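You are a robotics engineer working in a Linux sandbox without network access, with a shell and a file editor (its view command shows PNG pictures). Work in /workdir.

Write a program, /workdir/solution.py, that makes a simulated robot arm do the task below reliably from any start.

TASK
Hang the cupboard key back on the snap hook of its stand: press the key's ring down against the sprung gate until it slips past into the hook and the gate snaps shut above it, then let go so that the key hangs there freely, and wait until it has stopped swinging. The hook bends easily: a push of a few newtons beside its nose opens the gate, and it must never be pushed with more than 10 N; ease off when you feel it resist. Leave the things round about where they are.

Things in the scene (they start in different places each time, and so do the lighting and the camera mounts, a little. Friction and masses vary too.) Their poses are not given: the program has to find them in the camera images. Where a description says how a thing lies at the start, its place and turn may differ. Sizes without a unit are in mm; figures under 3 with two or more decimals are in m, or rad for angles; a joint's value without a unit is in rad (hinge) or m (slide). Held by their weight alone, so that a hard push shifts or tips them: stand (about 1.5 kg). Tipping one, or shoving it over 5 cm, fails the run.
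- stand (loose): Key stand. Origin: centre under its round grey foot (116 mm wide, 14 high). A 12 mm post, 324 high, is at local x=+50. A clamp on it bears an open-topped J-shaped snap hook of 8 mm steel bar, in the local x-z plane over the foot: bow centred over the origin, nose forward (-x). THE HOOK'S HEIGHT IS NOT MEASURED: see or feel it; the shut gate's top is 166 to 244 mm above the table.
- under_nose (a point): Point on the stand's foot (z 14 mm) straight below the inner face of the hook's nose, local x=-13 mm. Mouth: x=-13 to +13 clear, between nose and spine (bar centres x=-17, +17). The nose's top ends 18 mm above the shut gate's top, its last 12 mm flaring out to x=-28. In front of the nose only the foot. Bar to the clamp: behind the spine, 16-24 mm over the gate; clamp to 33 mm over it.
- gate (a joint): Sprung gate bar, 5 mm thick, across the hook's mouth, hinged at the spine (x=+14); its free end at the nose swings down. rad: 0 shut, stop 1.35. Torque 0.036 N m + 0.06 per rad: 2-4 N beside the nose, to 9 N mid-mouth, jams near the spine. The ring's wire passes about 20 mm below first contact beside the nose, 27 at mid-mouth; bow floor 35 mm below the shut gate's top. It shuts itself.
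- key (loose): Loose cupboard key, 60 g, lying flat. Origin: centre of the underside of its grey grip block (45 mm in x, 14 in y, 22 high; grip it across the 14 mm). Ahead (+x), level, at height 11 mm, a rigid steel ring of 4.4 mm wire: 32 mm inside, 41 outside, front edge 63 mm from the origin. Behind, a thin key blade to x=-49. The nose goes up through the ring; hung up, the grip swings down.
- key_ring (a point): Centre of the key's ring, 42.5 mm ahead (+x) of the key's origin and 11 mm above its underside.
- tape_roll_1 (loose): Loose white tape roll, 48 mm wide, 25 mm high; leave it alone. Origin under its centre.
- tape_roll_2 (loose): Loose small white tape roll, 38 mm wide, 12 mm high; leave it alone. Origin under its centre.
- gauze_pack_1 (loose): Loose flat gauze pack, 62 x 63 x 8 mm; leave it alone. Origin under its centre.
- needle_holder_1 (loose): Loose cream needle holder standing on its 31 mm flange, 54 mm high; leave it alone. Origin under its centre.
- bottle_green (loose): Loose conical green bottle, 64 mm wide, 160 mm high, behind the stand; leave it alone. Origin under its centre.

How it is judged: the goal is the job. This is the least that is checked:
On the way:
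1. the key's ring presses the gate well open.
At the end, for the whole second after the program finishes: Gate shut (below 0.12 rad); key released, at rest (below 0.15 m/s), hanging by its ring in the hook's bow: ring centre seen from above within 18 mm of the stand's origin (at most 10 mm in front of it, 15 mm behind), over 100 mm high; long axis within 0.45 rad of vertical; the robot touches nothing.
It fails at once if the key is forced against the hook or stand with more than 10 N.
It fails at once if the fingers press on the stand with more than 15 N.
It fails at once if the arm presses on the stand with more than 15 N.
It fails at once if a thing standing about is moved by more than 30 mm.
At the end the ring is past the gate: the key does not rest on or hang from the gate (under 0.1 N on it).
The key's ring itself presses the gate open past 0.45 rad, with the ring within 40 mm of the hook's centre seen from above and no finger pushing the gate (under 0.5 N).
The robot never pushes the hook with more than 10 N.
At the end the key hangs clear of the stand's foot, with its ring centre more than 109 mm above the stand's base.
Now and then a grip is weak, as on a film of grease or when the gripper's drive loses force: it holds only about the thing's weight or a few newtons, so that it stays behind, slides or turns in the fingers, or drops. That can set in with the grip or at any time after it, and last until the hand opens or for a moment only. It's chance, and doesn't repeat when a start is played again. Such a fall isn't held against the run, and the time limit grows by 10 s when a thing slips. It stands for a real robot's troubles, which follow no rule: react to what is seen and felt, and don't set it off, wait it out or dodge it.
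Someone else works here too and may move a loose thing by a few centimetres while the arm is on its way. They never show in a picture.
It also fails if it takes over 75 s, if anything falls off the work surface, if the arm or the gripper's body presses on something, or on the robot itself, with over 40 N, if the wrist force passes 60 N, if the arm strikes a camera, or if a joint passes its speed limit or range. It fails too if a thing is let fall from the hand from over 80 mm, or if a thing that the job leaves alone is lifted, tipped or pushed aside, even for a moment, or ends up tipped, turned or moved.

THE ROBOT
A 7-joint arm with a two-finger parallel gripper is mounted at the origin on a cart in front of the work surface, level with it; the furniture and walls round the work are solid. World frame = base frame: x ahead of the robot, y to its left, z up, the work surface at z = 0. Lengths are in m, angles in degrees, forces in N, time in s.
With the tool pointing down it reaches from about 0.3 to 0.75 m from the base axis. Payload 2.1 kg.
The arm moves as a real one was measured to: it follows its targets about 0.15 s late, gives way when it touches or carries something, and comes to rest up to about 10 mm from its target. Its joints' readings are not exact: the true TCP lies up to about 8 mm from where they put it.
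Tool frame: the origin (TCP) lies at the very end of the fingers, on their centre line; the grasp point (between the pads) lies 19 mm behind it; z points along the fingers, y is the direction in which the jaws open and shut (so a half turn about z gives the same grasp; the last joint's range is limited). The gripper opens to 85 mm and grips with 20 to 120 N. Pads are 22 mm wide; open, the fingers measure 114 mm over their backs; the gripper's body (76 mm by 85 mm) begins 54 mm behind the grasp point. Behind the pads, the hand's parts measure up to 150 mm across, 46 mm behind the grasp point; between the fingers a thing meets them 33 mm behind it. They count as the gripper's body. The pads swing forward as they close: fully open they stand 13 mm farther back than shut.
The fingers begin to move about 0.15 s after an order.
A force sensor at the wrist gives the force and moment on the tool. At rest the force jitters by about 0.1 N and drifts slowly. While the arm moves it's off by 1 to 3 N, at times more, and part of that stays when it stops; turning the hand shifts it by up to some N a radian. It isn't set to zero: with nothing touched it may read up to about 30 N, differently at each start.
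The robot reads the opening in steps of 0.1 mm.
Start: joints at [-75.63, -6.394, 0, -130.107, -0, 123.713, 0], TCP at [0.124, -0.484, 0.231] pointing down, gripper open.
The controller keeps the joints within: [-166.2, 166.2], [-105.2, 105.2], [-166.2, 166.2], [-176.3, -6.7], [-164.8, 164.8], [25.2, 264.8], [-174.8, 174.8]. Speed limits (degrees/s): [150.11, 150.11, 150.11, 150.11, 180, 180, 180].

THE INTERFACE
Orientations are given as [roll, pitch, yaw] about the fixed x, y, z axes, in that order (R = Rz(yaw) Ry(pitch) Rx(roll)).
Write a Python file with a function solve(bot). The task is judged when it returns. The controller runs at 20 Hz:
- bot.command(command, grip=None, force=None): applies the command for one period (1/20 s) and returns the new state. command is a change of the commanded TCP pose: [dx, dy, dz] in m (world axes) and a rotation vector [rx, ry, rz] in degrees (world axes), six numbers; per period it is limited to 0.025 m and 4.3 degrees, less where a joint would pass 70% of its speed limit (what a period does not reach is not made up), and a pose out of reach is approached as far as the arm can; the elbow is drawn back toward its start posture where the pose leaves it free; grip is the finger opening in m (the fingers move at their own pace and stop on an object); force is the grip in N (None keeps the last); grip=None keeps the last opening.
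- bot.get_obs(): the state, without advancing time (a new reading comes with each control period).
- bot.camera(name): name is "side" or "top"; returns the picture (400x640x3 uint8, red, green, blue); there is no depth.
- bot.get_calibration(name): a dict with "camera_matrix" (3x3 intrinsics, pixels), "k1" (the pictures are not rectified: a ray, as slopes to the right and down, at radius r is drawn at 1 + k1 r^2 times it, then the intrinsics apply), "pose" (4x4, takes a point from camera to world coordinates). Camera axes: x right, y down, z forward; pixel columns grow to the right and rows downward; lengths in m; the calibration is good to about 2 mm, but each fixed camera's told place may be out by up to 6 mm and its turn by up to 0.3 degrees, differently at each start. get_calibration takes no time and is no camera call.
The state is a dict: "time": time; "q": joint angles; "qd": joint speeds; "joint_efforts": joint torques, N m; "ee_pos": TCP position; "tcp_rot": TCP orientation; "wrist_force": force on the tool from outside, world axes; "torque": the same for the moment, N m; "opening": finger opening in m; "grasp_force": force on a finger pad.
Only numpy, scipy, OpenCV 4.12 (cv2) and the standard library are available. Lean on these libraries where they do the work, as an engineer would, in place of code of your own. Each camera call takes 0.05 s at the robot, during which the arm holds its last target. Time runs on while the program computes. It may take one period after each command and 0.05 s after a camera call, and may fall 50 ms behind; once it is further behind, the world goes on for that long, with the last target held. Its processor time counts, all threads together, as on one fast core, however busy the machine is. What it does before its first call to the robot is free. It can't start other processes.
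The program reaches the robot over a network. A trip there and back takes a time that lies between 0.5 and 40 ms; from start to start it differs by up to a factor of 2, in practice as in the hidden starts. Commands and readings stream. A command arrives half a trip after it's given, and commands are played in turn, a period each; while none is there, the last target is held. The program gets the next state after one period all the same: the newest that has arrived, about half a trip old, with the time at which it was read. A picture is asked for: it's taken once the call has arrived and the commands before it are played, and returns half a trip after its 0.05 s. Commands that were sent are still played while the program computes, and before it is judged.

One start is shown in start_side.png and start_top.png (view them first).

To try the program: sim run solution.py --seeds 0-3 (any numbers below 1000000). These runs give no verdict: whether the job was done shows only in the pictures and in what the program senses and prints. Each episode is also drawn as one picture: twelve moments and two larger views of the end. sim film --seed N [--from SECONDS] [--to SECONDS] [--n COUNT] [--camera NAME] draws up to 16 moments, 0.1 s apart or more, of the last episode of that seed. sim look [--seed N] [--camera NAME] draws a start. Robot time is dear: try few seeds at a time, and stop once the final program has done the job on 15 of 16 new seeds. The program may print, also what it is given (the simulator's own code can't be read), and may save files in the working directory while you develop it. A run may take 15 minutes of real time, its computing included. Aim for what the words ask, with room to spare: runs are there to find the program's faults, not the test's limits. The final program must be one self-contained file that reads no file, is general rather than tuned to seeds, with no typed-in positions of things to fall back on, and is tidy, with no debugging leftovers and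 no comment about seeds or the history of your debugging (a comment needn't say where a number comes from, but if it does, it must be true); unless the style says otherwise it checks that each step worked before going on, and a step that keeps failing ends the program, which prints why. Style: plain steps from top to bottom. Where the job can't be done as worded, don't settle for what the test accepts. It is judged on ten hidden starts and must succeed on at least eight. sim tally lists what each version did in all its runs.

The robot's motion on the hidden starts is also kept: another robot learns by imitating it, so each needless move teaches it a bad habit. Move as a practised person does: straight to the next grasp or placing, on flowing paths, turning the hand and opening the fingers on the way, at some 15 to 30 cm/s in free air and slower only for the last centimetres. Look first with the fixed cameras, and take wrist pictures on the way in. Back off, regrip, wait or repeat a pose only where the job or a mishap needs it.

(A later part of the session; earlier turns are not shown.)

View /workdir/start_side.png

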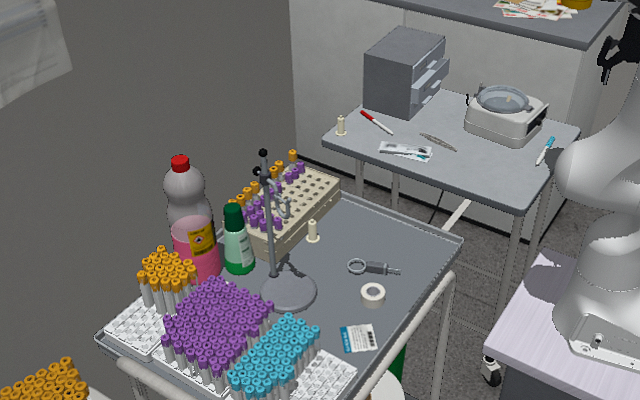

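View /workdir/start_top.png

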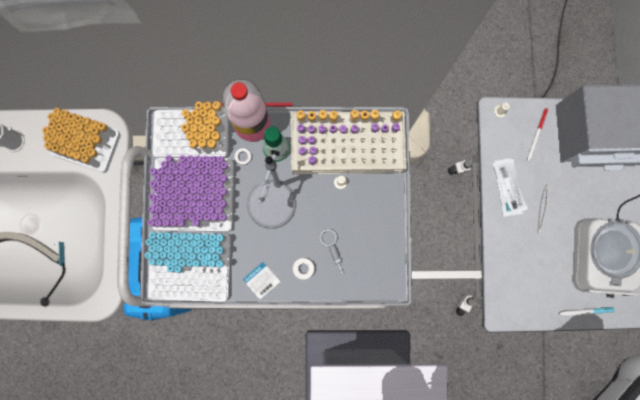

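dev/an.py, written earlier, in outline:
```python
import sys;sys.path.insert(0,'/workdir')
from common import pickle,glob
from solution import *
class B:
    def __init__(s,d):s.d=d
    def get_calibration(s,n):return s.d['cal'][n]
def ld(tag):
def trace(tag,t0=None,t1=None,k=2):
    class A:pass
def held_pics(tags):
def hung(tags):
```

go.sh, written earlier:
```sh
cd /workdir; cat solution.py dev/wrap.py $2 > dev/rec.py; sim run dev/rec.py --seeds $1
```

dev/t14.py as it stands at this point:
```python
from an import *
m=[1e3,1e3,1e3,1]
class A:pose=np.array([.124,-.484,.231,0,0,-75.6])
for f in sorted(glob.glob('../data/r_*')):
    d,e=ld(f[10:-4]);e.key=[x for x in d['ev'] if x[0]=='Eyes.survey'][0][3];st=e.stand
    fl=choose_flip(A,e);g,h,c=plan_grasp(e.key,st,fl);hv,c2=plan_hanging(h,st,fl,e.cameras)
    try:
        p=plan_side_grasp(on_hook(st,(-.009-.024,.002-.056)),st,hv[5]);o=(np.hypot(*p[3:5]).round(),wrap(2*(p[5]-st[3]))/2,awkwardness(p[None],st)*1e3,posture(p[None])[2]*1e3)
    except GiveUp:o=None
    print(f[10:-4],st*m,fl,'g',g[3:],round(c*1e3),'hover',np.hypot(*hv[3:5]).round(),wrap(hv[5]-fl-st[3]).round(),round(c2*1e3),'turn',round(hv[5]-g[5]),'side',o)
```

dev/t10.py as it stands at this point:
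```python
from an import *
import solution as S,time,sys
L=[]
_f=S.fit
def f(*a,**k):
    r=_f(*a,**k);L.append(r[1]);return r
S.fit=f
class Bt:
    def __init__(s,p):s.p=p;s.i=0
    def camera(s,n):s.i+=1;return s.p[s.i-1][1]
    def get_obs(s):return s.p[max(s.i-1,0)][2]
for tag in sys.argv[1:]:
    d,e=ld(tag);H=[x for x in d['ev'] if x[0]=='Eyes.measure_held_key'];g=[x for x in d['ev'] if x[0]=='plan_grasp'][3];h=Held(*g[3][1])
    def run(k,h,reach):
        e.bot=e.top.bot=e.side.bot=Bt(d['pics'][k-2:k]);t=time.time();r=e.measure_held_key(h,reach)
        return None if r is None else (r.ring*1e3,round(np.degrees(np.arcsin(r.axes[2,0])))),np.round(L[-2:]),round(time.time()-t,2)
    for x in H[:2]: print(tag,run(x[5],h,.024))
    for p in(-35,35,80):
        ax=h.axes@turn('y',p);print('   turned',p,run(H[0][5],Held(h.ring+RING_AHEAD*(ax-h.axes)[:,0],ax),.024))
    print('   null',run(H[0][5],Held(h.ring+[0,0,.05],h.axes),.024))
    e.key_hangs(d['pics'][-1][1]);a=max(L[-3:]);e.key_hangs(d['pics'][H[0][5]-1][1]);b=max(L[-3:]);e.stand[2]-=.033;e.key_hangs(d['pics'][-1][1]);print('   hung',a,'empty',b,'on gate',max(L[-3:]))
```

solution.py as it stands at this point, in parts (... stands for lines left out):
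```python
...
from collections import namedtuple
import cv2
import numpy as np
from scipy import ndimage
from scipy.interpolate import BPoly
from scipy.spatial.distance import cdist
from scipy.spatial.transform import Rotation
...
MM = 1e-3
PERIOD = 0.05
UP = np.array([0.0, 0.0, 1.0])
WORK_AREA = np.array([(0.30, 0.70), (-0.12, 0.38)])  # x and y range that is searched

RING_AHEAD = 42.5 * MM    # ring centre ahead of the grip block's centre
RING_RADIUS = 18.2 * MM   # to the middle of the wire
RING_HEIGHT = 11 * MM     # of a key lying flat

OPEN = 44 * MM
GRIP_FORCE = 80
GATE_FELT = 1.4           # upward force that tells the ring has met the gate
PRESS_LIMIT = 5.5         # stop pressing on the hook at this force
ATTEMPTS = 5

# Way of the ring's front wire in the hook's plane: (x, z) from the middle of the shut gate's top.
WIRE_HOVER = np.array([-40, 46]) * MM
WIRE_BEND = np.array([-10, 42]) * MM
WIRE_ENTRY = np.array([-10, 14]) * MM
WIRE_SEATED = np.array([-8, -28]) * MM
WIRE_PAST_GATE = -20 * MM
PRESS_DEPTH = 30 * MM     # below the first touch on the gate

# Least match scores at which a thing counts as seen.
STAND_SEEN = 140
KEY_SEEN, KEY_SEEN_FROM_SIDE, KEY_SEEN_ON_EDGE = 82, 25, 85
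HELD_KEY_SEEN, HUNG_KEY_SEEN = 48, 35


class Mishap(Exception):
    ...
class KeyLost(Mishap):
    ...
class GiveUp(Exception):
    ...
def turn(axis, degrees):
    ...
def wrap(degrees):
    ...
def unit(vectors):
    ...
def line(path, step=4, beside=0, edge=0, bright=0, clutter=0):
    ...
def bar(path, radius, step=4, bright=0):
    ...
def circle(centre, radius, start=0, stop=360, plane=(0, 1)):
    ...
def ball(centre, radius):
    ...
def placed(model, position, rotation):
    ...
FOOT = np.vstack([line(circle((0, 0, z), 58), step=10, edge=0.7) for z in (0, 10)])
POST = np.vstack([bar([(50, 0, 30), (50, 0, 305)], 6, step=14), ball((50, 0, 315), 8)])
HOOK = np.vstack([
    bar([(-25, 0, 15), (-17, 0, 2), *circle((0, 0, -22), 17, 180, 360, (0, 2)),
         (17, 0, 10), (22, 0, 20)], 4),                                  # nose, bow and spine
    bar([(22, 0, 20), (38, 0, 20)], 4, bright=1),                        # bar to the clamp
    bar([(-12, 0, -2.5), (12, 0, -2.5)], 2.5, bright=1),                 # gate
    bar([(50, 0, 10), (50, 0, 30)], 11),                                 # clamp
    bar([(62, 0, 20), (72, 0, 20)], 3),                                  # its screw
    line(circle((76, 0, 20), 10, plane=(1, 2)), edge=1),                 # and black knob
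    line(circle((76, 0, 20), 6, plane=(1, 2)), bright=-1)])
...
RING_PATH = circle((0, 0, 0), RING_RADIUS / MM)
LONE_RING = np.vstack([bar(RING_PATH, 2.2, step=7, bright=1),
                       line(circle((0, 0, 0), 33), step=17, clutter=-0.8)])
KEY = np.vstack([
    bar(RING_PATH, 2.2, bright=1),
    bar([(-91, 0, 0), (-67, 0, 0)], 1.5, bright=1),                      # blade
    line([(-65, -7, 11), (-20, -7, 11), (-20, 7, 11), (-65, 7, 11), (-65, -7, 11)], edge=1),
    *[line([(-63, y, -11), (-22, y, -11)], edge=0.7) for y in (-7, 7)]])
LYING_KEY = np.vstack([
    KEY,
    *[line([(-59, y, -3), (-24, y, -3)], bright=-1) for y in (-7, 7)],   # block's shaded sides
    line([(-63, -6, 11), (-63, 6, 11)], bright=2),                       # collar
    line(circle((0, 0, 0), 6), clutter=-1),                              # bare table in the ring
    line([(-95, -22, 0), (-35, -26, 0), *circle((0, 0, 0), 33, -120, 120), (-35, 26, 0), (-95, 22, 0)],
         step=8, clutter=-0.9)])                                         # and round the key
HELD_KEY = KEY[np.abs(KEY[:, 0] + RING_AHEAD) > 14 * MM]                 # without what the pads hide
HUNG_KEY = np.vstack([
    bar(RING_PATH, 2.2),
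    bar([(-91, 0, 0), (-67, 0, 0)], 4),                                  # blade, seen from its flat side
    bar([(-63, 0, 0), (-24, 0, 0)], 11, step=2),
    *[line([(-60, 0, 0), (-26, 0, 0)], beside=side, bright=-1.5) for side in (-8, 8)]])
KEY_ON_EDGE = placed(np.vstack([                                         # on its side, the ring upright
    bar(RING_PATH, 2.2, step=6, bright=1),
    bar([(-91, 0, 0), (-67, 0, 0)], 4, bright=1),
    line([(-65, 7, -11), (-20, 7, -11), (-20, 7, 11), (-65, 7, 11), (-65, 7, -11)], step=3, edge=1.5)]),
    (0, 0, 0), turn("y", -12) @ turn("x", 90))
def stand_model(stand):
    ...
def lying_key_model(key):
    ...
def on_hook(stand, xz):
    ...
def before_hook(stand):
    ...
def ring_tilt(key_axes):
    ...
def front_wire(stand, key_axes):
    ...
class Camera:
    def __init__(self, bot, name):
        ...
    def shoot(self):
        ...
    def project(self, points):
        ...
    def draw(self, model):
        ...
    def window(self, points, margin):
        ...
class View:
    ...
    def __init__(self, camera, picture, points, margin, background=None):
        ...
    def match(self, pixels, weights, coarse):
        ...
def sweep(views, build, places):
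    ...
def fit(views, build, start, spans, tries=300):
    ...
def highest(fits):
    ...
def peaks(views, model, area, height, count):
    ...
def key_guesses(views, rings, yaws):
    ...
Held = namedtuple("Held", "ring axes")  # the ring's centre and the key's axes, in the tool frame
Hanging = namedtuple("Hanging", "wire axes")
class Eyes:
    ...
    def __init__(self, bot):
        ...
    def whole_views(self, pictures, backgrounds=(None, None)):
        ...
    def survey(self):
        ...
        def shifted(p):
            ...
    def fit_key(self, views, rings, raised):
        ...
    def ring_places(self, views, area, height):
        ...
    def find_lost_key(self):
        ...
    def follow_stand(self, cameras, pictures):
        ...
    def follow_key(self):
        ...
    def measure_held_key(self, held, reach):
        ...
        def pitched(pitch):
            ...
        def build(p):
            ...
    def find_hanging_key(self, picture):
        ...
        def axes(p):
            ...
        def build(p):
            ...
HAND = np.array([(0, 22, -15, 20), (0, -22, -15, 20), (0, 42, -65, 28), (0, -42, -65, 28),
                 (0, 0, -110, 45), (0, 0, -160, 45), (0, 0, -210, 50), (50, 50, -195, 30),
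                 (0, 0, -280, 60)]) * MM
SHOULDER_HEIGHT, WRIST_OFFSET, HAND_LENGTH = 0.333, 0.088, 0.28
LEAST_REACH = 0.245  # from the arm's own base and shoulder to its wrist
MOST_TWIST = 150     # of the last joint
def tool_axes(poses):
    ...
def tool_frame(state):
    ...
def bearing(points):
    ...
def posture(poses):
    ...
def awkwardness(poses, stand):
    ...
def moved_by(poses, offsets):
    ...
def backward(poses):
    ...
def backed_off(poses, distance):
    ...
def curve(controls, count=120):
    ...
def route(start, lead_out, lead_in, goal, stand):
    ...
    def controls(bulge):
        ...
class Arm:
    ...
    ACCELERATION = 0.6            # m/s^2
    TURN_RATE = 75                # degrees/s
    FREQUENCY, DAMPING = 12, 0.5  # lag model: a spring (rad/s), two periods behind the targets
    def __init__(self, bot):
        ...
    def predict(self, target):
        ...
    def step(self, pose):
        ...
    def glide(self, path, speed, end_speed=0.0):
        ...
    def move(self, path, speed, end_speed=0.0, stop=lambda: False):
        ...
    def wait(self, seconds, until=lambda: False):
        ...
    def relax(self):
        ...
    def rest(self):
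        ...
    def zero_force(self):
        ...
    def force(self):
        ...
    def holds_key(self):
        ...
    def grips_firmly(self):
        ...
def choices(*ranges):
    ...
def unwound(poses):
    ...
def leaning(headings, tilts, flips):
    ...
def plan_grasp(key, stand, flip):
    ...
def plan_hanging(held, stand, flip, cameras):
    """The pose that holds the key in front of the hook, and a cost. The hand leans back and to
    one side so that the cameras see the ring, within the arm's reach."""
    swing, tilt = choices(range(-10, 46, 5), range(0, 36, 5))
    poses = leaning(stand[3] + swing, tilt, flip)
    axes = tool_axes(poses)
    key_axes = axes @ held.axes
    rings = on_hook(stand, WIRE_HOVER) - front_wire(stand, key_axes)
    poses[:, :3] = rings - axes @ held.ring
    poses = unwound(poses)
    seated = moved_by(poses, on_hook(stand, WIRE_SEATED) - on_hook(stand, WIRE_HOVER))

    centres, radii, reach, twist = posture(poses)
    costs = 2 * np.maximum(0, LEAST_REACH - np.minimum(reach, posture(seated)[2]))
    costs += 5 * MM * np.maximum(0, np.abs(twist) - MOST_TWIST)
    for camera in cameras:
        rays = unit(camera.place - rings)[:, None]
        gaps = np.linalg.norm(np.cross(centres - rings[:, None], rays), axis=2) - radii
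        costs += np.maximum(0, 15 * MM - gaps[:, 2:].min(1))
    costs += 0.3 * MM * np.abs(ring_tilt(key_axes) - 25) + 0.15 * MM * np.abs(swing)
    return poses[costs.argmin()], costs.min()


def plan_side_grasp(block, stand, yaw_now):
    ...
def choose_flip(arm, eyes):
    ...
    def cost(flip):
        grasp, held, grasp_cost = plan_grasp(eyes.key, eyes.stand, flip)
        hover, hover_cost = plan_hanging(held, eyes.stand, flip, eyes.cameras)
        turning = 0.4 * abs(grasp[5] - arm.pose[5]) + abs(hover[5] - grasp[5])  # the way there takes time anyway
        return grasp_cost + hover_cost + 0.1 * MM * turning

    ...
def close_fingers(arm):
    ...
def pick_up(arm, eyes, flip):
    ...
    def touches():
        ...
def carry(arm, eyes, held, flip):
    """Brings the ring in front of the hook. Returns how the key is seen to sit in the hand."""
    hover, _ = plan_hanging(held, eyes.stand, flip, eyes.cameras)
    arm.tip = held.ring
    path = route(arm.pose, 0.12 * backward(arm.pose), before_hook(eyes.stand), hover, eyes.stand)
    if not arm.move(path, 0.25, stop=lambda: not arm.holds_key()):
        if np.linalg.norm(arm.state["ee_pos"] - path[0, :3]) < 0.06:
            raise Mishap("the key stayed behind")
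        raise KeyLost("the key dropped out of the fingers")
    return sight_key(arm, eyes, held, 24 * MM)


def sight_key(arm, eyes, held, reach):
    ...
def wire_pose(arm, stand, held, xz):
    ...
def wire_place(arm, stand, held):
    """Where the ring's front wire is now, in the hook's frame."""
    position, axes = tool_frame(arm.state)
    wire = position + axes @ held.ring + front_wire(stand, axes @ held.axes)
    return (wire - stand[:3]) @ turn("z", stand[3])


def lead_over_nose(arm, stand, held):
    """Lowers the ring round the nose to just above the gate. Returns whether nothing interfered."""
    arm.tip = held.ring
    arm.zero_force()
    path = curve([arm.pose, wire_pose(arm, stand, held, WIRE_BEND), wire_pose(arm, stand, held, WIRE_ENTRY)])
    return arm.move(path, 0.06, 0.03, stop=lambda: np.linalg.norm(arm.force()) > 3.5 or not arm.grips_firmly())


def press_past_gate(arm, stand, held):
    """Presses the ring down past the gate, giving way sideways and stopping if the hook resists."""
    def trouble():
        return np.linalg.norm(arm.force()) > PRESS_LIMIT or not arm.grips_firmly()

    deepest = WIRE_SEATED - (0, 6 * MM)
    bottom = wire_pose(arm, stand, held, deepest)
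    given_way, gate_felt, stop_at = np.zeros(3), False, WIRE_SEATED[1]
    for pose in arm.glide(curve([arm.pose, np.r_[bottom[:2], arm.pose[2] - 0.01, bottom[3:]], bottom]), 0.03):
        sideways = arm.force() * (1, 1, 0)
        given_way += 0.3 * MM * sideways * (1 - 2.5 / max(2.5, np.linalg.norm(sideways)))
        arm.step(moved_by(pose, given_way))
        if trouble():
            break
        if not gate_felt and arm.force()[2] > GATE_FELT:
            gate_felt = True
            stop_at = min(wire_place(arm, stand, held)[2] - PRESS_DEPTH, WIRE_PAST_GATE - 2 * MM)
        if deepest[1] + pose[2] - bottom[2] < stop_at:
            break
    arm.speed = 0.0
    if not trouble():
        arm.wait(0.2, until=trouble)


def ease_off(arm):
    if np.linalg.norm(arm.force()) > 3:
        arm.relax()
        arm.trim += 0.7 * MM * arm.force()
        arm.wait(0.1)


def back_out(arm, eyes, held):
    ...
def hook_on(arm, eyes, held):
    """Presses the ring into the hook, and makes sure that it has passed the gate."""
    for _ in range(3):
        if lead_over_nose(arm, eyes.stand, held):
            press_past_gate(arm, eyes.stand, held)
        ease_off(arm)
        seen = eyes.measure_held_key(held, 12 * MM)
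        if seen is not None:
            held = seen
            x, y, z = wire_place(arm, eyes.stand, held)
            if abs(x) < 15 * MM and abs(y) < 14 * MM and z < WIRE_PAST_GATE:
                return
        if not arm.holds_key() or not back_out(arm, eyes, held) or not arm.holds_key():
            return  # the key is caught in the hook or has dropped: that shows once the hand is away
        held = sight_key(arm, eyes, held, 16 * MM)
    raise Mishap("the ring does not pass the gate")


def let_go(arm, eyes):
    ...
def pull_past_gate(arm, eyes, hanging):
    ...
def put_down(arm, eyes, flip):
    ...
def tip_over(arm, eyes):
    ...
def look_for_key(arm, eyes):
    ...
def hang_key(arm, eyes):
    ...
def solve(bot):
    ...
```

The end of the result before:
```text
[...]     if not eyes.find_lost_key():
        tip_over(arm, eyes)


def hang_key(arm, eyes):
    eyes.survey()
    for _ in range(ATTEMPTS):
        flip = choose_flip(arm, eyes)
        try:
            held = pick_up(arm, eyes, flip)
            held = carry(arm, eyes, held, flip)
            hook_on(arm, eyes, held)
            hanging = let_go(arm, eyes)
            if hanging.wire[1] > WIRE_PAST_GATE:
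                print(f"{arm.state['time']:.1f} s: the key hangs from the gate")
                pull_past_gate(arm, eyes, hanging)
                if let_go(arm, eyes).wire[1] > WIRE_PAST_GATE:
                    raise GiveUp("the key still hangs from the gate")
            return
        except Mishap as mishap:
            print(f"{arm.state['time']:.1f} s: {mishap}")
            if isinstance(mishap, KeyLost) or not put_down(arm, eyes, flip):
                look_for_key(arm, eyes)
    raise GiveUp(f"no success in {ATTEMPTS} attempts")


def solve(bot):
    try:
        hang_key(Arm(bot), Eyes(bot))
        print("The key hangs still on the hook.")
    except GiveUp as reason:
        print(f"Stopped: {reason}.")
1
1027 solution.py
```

```bash
cd /workdir; python3 - <<'E'
s=open('solution.py').read()
def rep(a,b):
    global s
    assert s.count(a)==1,(s.count(a),a); s=s.replace(a,b)
def between(a,b,new):
    global s
    i=s.index(a);j=s.index(b,i) if b else len(s);s=s[:i]+new+s[j:]
rep("GATE_FELT = 1.4           # upward force that tells the ring has met the gate\n","SNAP_FELT = 2.0           # fall of the upward force when the ring slips past the gate\n")
rep("PRESS_DEPTH = 30 * MM     # below the first touch on the gate\n","")
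rep("WIRE_SEATED = np.array([-8, -28]) * MM","WIRE_DEEPEST = np.array([-8, -33]) * MM")
rep("on_hook(stand, WIRE_SEATED) - on_hook","on_hook(stand, WIRE_DEEPEST) - on_hook")
between("def press_past_gate","def ease_off",'''def press_past_gate(arm, stand, held):
    """Presses the ring down until just after the gate is felt to snap shut over it,
    giving way sideways and stopping if the hook resists."""
    def trouble():
        return np.linalg.norm(arm.force()) > PRESS_LIMIT or not arm.grips_firmly()

    bottom = wire_pose(arm, stand, held, WIRE_DEEPEST)
    beside_nose = np.r_[bottom[:2], arm.pose[2] - 0.01, bottom[3:]]
    given_way, most_push, stop_at = np.zeros(3), 0, -np.inf
    for pose in arm.glide(curve([arm.pose, beside_nose, bottom]), 0.03):
        sideways = arm.force() * (1, 1, 0)
        given_way += 0.3 * MM * sideways * (1 - 2.5 / max(2.5, np.linalg.norm(sideways)))
        arm.step(moved_by(pose, given_way))
        height, push = wire_place(arm, stand, held)[2], arm.force()[2]
        most_push = max(most_push, push)
        if height < -12 * MM and push < most_push - SNAP_FELT:
            stop_at = max(stop_at, min(height - 7 * MM, WIRE_PAST_GATE - 3 * MM))
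        if trouble() or WIRE_DEEPEST[1] + pose[2] - bottom[2] < stop_at:
            break
    arm.speed = 0.0
    if not trouble():
        arm.wait(0.2, until=trouble)


''')
rep("path[0, :3]) < 0.06:","path[0, :3]) < 0.09:")
rep('''        turning = 0.4 * abs(grasp[5] - arm.pose[5]) + abs(hover[5] - grasp[5])  # the way there takes time anyway
''','''        # Turning on the long way to the key costs less time than turning while carrying it.
        turning = 0.4 * abs(grasp[5] - arm.pose[5]) + abs(hover[5] - grasp[5])
''')
open('solution.py','w').write(s)
E
cd dev; cat > t15.py <<'E'
from an import *
rng=np.random.default_rng(1)
for f in sorted(glob.glob('../data/r_*')):
    d,e=ld(f[10:-4]);true=e.stand.copy();H=[x for x in d['ev'] if x[0]=='Eyes.measure_held_key'];o=[]
    for cams,pics in(([e.side],[d['pics'][2][1]]),(e.cameras,[p[1] for p in d['pics'][H[0][5]-2:H[0][5]]] if H else None)):
        if pics is None: continue
        for r in(0,.008,.035):
            a=rng.uniform(0,6.3);e.stand=true+[r*np.cos(a),r*np.sin(a),0,r*200];e.follow_stand(cams,pics);o.append(np.linalg.norm((e.stand-true)[:2])*1e3)
    print(f[10:-4],np.array(o))
E
OMP_NUM_THREADS=1 python3 t15.py
cat > i2.py <<'E'

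_c=carry;_n=[0,0]
def carry(arm,eyes,held,flip):
    _n[0]+=1
    if _n[0]==1 and eyes.stand[0]>.52:
        p=np.array([.49,.03,.075,78,0,0.]);arm.move(curve([arm.pose,moved_by(arm.pose,.15*UP),moved_by(p,.1*UP),p]),.2);arm.wait(.4);arm.grip=.03;arm.wait(.8)
        arm.move(curve([p,moved_by(p,.1*UP),np.array([.45,-.05,.2,0,0,0])]),.2);raise KeyLost('laid on edge')
    return _c(arm,eyes,held,flip)
_m=Eyes.measure_held_key
def _mm(s,h,r):
    x=_m(s,h,r)
    return None if r==12*MM else x
Eyes.measure_held_key=_mm
E
cd ..; bash dev/go.sh 9,6,4 dev/i2.py | tee dev/last.txt; cd dev; python3 -c "
from an import *
d,e=ld(50315);E=[x for x in d['ev'] if x[0]=='lead_over_nose'][0];trace(50315,E[2],E[2]+3.6,2)"
```

```text
40136 [0.  0.1 0.1 0.  0.  0. ]
41406 [0.  0.3 0.3 0.  0.2 0.1]
42280 [0.  8.  1.4 0.  0.6 0.6]
42535 [0.  1.1 0.8 0.  0.3 0.2]
43453 [0.  8.  0.6 0.  0.3 0.3]
46043 [0.  0.2 0.2 0.  0.  0.1]
47124 [0.  0.3 0.2 0.  0.1 0.1]
50315 [0.  0.2 0.2 0.  0.1 0.1]
52197 [0.  8.  0.2 0.  0.9 0.8]
55146 [0.  0.3 0.3]
65925 [0.  8.  0.1 0.  0.5 0.5]
66149 [ 0.   8.  35.   0.   0.5  0.5]
66293 [0.  0.4 0.4 0.  0.4 0.4]
67245 [0.  0.5 0.5 0.  0.2 0.2]
67448 [0.  0.  0.3 0.  0.1 0.1]
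68115 [0.  8.  1.  0.  0.3 0.4]
seed 9: ran (39.46 s, 3.33 s of it while the program computed)
  peaks (forces smoothed over 0.04 s; joint_speed as a share of its limit): {'wrist_N': 6.57, 'joint_speed': 0.53}; upsets: ['key was moved 22 mm at 3.5 s']
  printed:
    10.4 s: laid on edge
    The key hangs still on the hook.
    weak [14.38]
    tag 40136 stand [531.8 232.  205.4  -1.9]
     0.00-1.14 Eyes.survey [504.9 107.9  11.   29. ] 140
     3.99-4.07 Eyes.follow_key [485.4  97.2  11.   21.4] 55
     11.67-13.97 Eyes.find_lost_key [475.4  15.1  22.   14.7] 100
     10.37-17.62 look_for_key None 100
     18.07-18.16 Eyes.follow_key [480.4 -24.5  11.   -3. ] 58
     21.81-22.04 held (array([44.2, -4. , -5.2]), np.float64(-0.0)) 115
       wire [-8.2  0.2 15.4]
       wire [-7.7  0.3 12.7]
       wire [-7.5  0.6 10.8]
       wire [-7.3  1.   9.6]
       wire [-7.1  1.2  8.8]
       wire [-7.   1.3  8.3]
       wire [-6.8  1.2  7.8]
       wire [-6.7  1.1  7.2]
       wire [-6.4  0.9  6.4]
       wire [-6.3  0.8  5.4]
       wire [-5.9  0.9  4.7]
       wire [-5.5  1.1  4.2]
       wire [-5.2  1.1  3.4]
       wire [-5.2  1.2  2.2]
       wire [-5.3  1.1  1. ]
       wire [-5.4  1.  -0.5]
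       wire [-5.6  0.8 -2.3]
       wire [-6.1  0.6 -4.2]
       wire [-6.6  0.3 -6.4]
       wire [-7.1  0.1 -8.6]
       wire [ -7.7  -0.1 -11. ]
       wire [ -8.3  -0.4 -13.3]
       wire [ -8.9  -0.5 -15.7]
       wire [ -9.9  -0.8 -18.8]
       wire [-10.4  -1.1 -21.6]
       wire [-10.5  -1.4 -24. ]
       wire [ -9.8  -1.3 -25. ]
     23.04-24.59 press_past_gate None 115
     24.59-24.80 held (array([44.2, -3.9, -3.2]), np.float64(-0.0)) 111
     24.80-26.35 back_out False 111
     38.09-38.09 Eyes.find_hanging_key (array([ -5.2, -30.5]), 89) 63
     26.35-38.09 let_go (array([ -5.2, -30.5]), 89) 63
seed 6: ran (27.33 s, 1.32 s of it while the program computed)
  peaks (forces smoothed over 0.04 s; joint_speed as a share of its limit): {'wrist_N': 6.82, 'joint_speed': 0.4}
  printed:
    The key hangs still on the hook.
    weak []
    tag 50315 stand [492.3 170.3 242.7  -6.6]
     0.00-1.23 Eyes.survey [470.1  -1.9  11.   -0.8] 137
     3.73-3.82 Eyes.follow_key [470.1  -1.9  11.   -0.8] 72
     7.32-7.61 held (array([42.3,  1. , -4.4]), np.float64(-0.0)) 138
       wire [-8.1  0.9 17.7]
       wire [-7.3  1.2 15. ]
       wire [-6.6  1.5 12.8]
       wire [-6.   1.7 11.1]
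       wire [-5.4  1.7  9.7]
       wire [-5.   1.6  8.8]
       wire [-4.7  1.3  7.8]
       wire [-4.6  0.9  6.8]
       wire [-4.8  0.3  5.5]
       wire [-5.1 -0.2  4.1]
       wire [-5.5 -0.7  2.6]
       wire [-5.5 -0.8  2. ]
       wire [-5.5 -0.8  1.6]
       wire [-5.5 -0.9  1.1]
       wire [-5.5 -1.   0.4]
       wire [-5.6 -1.  -0.6]
       wire [-5.8 -1.1 -1.9]
       wire [-6.  -1.2 -3.5]
       wire [-6.4 -1.3 -5.3]
       wire [-6.7 -1.3 -7.4]
       wire [-7.1 -1.4 -9.5]
       wire [ -7.5  -1.4 -11.8]
       wire [ -7.9  -1.3 -14. ]
       wire [ -8.4  -1.3 -16.4]
       wire [ -9.1  -1.4 -19.1]
       wire [-10.   -1.6 -22.3]
       wire [-10.3  -1.3 -24.9]
       wire [-10.1  -0.5 -26.6]
       wire [ -9.5   0.4 -27.6]
     8.56-10.21 press_past_gate None 138
     10.21-10.42 held (array([42.2,  3. , -3.2]), np.float64(-0.0)) 113
     10.42-11.92 back_out False 113
     25.97-25.97 Eyes.find_hanging_key (array([ -3.1, -33. ]), 88) 79
     11.92-25.97 let_go (array([ -3.1, -33. ]), 88) 79
seed 4: ran (42.16 s, 1.01 s of it while the program computed)
  peaks (forces smoothed over 0.04 s; joint_speed as a share of its limit): {'wrist_N': 6.98, 'joint_speed': 0.69}
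  printed:
    9.8 s: laid on edge
    16.9 s: the grip has gone weak
    The key hangs still on the hook.
    weak [14.82, 14.97, 15.12, 15.28, 15.43, 15.57, 15.72, 15.88, 16.02, 16.18, 16.32, 16.48, 16.86, 17.01, 17.16, 17.31, 17.46, 17.61, 17.76, 17.91, 18.06, 18.21, 18.36, 18.51, 18.66, 18.81, 18.96, 19.11, 19.26, 19.41, 19.56, 19.71]
    tag 68115 stand [523.1 262.5 173.1  13.7]
     0.00-0.55 Eyes.survey [516.   42.5  11.  314.2] 137
     3.40-3.48 Eyes.follow_key [516.   42.5  11.  314.2] 65
     11.12-11.64 Eyes.find_lost_key [437.3  -8.6  11.   10.6] 118
     9.82-11.64 look_for_key None 118
     12.89-12.97 Eyes.follow_key [437.3  -8.6  11.   10.6] 61
     16.57-16.81 held (array([42.5, -1.8, -6.6]), np.float64(0.0)) 109
     16.86-20.11 put_down True 109
     20.76-20.84 Eyes.follow_key [437.3  -8.6  11.   10.6] 57
     24.44-24.68 held (array([40.8, -1.8, -7.2]), np.float64(0.0)) 108
       wire [-8.6 -0.8 17.8]
       wire [-7.9 -0.6 14.7]
       wire [-7.4 -0.3 12. ]
       wire [-7.   0.2  9.9]
       wire [-6.8  0.7  8.3]
       wire [-6.7  1.3  7.1]
       wire [-6.7  1.7  6.2]
       wire [-6.7  1.8  5.4]
       wire [-6.8  1.3  4.6]
       wire [-6.8  0.6  3.8]
       wire [-6.7 -0.4  2.9]
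       wire [-6.7 -1.3  1.8]
       wire [-6.6 -1.9  0.9]
       wire [-6.3 -2.1  0.3]
       wire [-6.3 -2.2 -0.5]
       wire [-6.4 -2.1 -1.4]
       wire [-6.5 -1.9 -2.5]
       wire [-6.6 -1.8 -3.8]
       wire [-6.9 -1.5 -5.3]
       wire [-7.2 -1.2 -7. ]
       wire [-7.5 -1.1 -8.9]
       wire [ -7.9  -1.  -11. ]
       wire [ -8.2  -0.9 -13.1]
       wire [ -8.6  -0.8 -15.3]
       wire [ -9.   -0.7 -17.6]
       wire [ -9.7  -0.7 -20.3]
       wire [-10.6  -0.8 -23.5]
       wire [-10.6  -0.6 -26. ]
       wire [ -9.8  -0.6 -27.9]
       wire [ -8.9  -0.6 -29.5]
     25.68-27.38 press_past_gate None 108
     27.38-27.52 held (array([41.3, -2.7, -8.9]), np.float64(0.0)) 91
     27.52-29.07 back_out False 91
     40.79-40.79 Eyes.find_hanging_key (array([ -4.2, -37.1]), 88) 65
     29.07-40.79 let_go (array([ -4.2, -37.1]), 88) 65
seed 4 drawn, picture: /workdir/pics/film_48_4.png
seed 6 drawn, picture: /workdir/pics/film_48_6.png
seed 9 drawn, picture: /workdir/pics/film_48_9.png
3 run
8.56 wire [-9.4  0.7 20.8] F [0.4 0.2 0.1] err [0.9 0.3 5.2] trim [11.1  2.   1.4] z 234.5 op 12.1 80 [-159.   13.]
8.66 wire [-7.6  1.4 15. ] F [ 0.2 -0.2  0. ] err [2.3 0.8 3. ] trim [10.6  1.8  1.7] z 228.8 op 12.1 80 [-159.   13.]
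8.76 wire [-6.3  1.8 11.1] F [ 0.2 -0.2  0. ] err [3.3 1.2 2. ] trim [9.8 1.5 1.9] z 224.9 op 12.1 80 [-159.   14.]
8.86 wire [-5.3  1.7  8.8] F [ 0.1 -0.1  0.1] err [3.9 1.  2.7] trim [8.7 1.2 2.1] z 222.6 op 12.1 80 [-159.   14.]
8.96 wire [-4.9  1.   6.8] F [0.2 0.1 0. ] err [4.  0.3 3.7] trim [7.5 1.  2. ] z 220.6 op 12.1 80 [-160.   14.]
9.06 wire [-5.4 -0.1  4.1] F [ 0.5 -0.2  0.2] err [ 3.3 -0.7  4. ] trim [6.5 1.1 1.9] z 217.9 op 12.1 80 [-160.   15.]
9.16 wire [-5.8 -0.7  2. ] F [-0.3 -0.2  1.8] err [ 2.7 -1.2  4.7] trim [5.8 1.4 1.8] z 215.6 op 12.1 80 [-160.   15.]
9.26 wire [-5.8 -0.8  1.1] F [-0.1 -0.   1.9] err [ 2.8 -1.3  6.5] trim [5.  1.7 1.1] z 214.4 op 12.1 80 [-161.   16.]
9.36 wire [-6.  -0.9 -0.6] F [ 0.8 -0.2  2.2] err [ 2.7 -1.4  7.6] trim [ 4.3  2.  -0. ] z 212.5 op 12.1 80 [-161.   16.]
9.46 wire [-6.3 -1.1 -3.5] F [ 0.  -0.2  2.9] err [ 2.2 -1.5  7.6] trim [ 3.6  2.3 -1.3] z 209.5 op 12.1 80 [-161.   17.]
9.56 wire [-7.  -1.2 -7.4] F [-0.3 -0.5  2.9] err [ 1.5 -1.5  6.6] trim [ 3.2  2.7 -2.3] z 205.6 op 12.1 80 [-162.   17.]
9.66 wire [ -7.8  -1.2 -11.8] F [-0.6 -0.4  2.6] err [ 0.6 -1.5  5.3] trim [ 3.   3.1 -3. ] z 201.2 op 12.1 80 [-162.   18.]
9.76 wire [ -8.7  -1.2 -16.4] F [-1.6 -0.7  2.8] err [-0.3 -1.3  3.8] trim [ 3.   3.4 -3.4] z 196.7 op 12.1 80 [-162.   18.]
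9.86 wire [-10.3  -1.5 -22.3] F [-0.  -0.  -0.4] err [-2.1 -1.5  1.2] trim [ 3.3  3.7 -3.3] z 191.1 op 12.1 80 [-162.   19.]
9.96 wire [-10.4  -0.4 -26.6] F [ 1.  -0.   0.7] err [-2.2 -0.3 -0.1] trim [ 4.   4.  -2.4] z 186.9 op 12.1 80 [-163.   19.]
10.06 wire [ -9.3   1.2 -28.5] F [ 1.2 -0.2  1.3] err [-0.9  1.1  0.9] trim [ 4.3  3.8 -1.6] z 184.8 op 12.1 80 [-163.   20.]
10.16 wire [ -8.4   1.7 -29.8] F [ 1.3 -0.3  1.7] err [ 0.2  1.5 -0.5] trim [ 4.3  3.4 -1.4] z 183.4 op 12.1 80 [-163.   20.]
10.47 wire [ -7.4   0.4 -30.4] F [0.5 0.1 0.8] err [ 1.1  0.2 -1.2] trim [ 4.1  3.1 -1.4] z 182.7 op 12.1 80 [-163.   20.]
10.57 wire [ -7.4   0.4 -30.4] F [0.5 0.1 0.7] err [ 1.1  0.1 -4.7] trim [ 3.8  3.  -0.9] z 182.7 op 12.1 80 [-163.   20.]
10.67 wire [ -7.   -0.1 -30.2] F [ 0.  -0.4 -0.3] err [ 1.4 -0.3 -8.5] trim [ 3.5  3.  -0.4] z 182.9 op 12.1 80 [-163.   20.]
10.77 wire [ -6.1   0.5 -28.6] F [-0.2 -0.6 -0.7] err [  2.4   0.3 -11. ] trim [3.1 3.2 0.9] z 184.4 op 12.1 80 [-162.   20.]
10.87 wire [ -4.3   2.3 -24.9] F [ 0.3 -0.2 -0.4] err [  4.5   2.  -11.6] trim [2.3 3.  2.6] z 187.8 op 12.1 80 [-162.   20.]
10.97 wire [ -2.7   4.  -19.7] F [ 0.2 -0.4 -0.3] err [  6.5   3.6 -10.7] trim [0.9 2.2 4.2] z 192.7 op 12.1 80 [-162.   20.]
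11.07 wire [ -2.5   4.3 -14.1] F [-0.1  0.1 -0.3] err [ 6.8  3.9 -9.3] trim [-0.7  1.4  5.4] z 198.2 op 12.1 80 [-162.   20.]
11.17 wire [-3.4  3.5 -8.2] F [ 1.1  0.  -0.1] err [ 5.9  3.2 -7.3] trim [-2.1  0.6  6.2] z 204.1 op 12.1 80 [-161.   20.]
11.27 wire [-6.1  1.6 -4.8] F [ 1.5 -0.1 -5.7] err [ 2.8  1.7 -7.6] trim [-3.2  0.2  6.5] z 207.8 op 12.1 79 [-161.   20.]
11.37 wire [-9.  -0.1 -4.6] F [ 1.7  0.6 -7. ] err [-3.1 -0.9  1.8] trim [-3.2  0.1  7.8] z 208.6 op 12.1 79 [-161.   20.]
11.47 wire [-10.3  -0.8  -5.6] F [ 0.4  0.1 -2. ] err [-4.2 -1.3  5.1] trim [-2.6  0.4  9.8] z 207.9 op 12.1 80 [-162.   20.]
11.57 wire [-10.5  -1.   -5.9] F [ 0.5  0.  -1.1] err [-4.  -1.2  8.7] trim [-1.6  0.7  9.9] z 207.6 op 12.1 80 [-162.   20.]
11.67 wire [-10.9  -1.2  -6.5] F [ 0.6 -0.1  0.2] err [-4.  -1.2 12.2] trim [-0.5  1.2  7.8] z 207.1 op 12.1 80 [-162.   20.]
11.77 wire [-11.8  -1.5  -8.7] F [ 2.8 -0.   0.7] err [-4.5 -1.5 14.1] trim [0.7 1.7 5.2] z 205.0 op 12.1 80 [-162.   20.]
11.87 wire [-11.8  -0.6 -12.3] F [2.7 0.2 0.9] err [-4.1 -0.6 14.4] trim [1.8 2.  2.8] z 201.3 op 12.1 80 [-162.   20.]
11.97 wire [-11.8   0.2 -18.8] F [ 1.5 -0.4  0.8] err [-0.1  0.  -3.3] trim [2.7 2.  0.8] z 194.9 op 12.1 80 [-162.   21.]
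12.07 wire [-11.1   0.5 -24.8] F [ 1.6  0.2 -1.1] err [ 0.7  0.3 -9.1] trim [ 3.5  1.8 -0.4] z 189.0 op 12.1 80 [-162.   21.]
```

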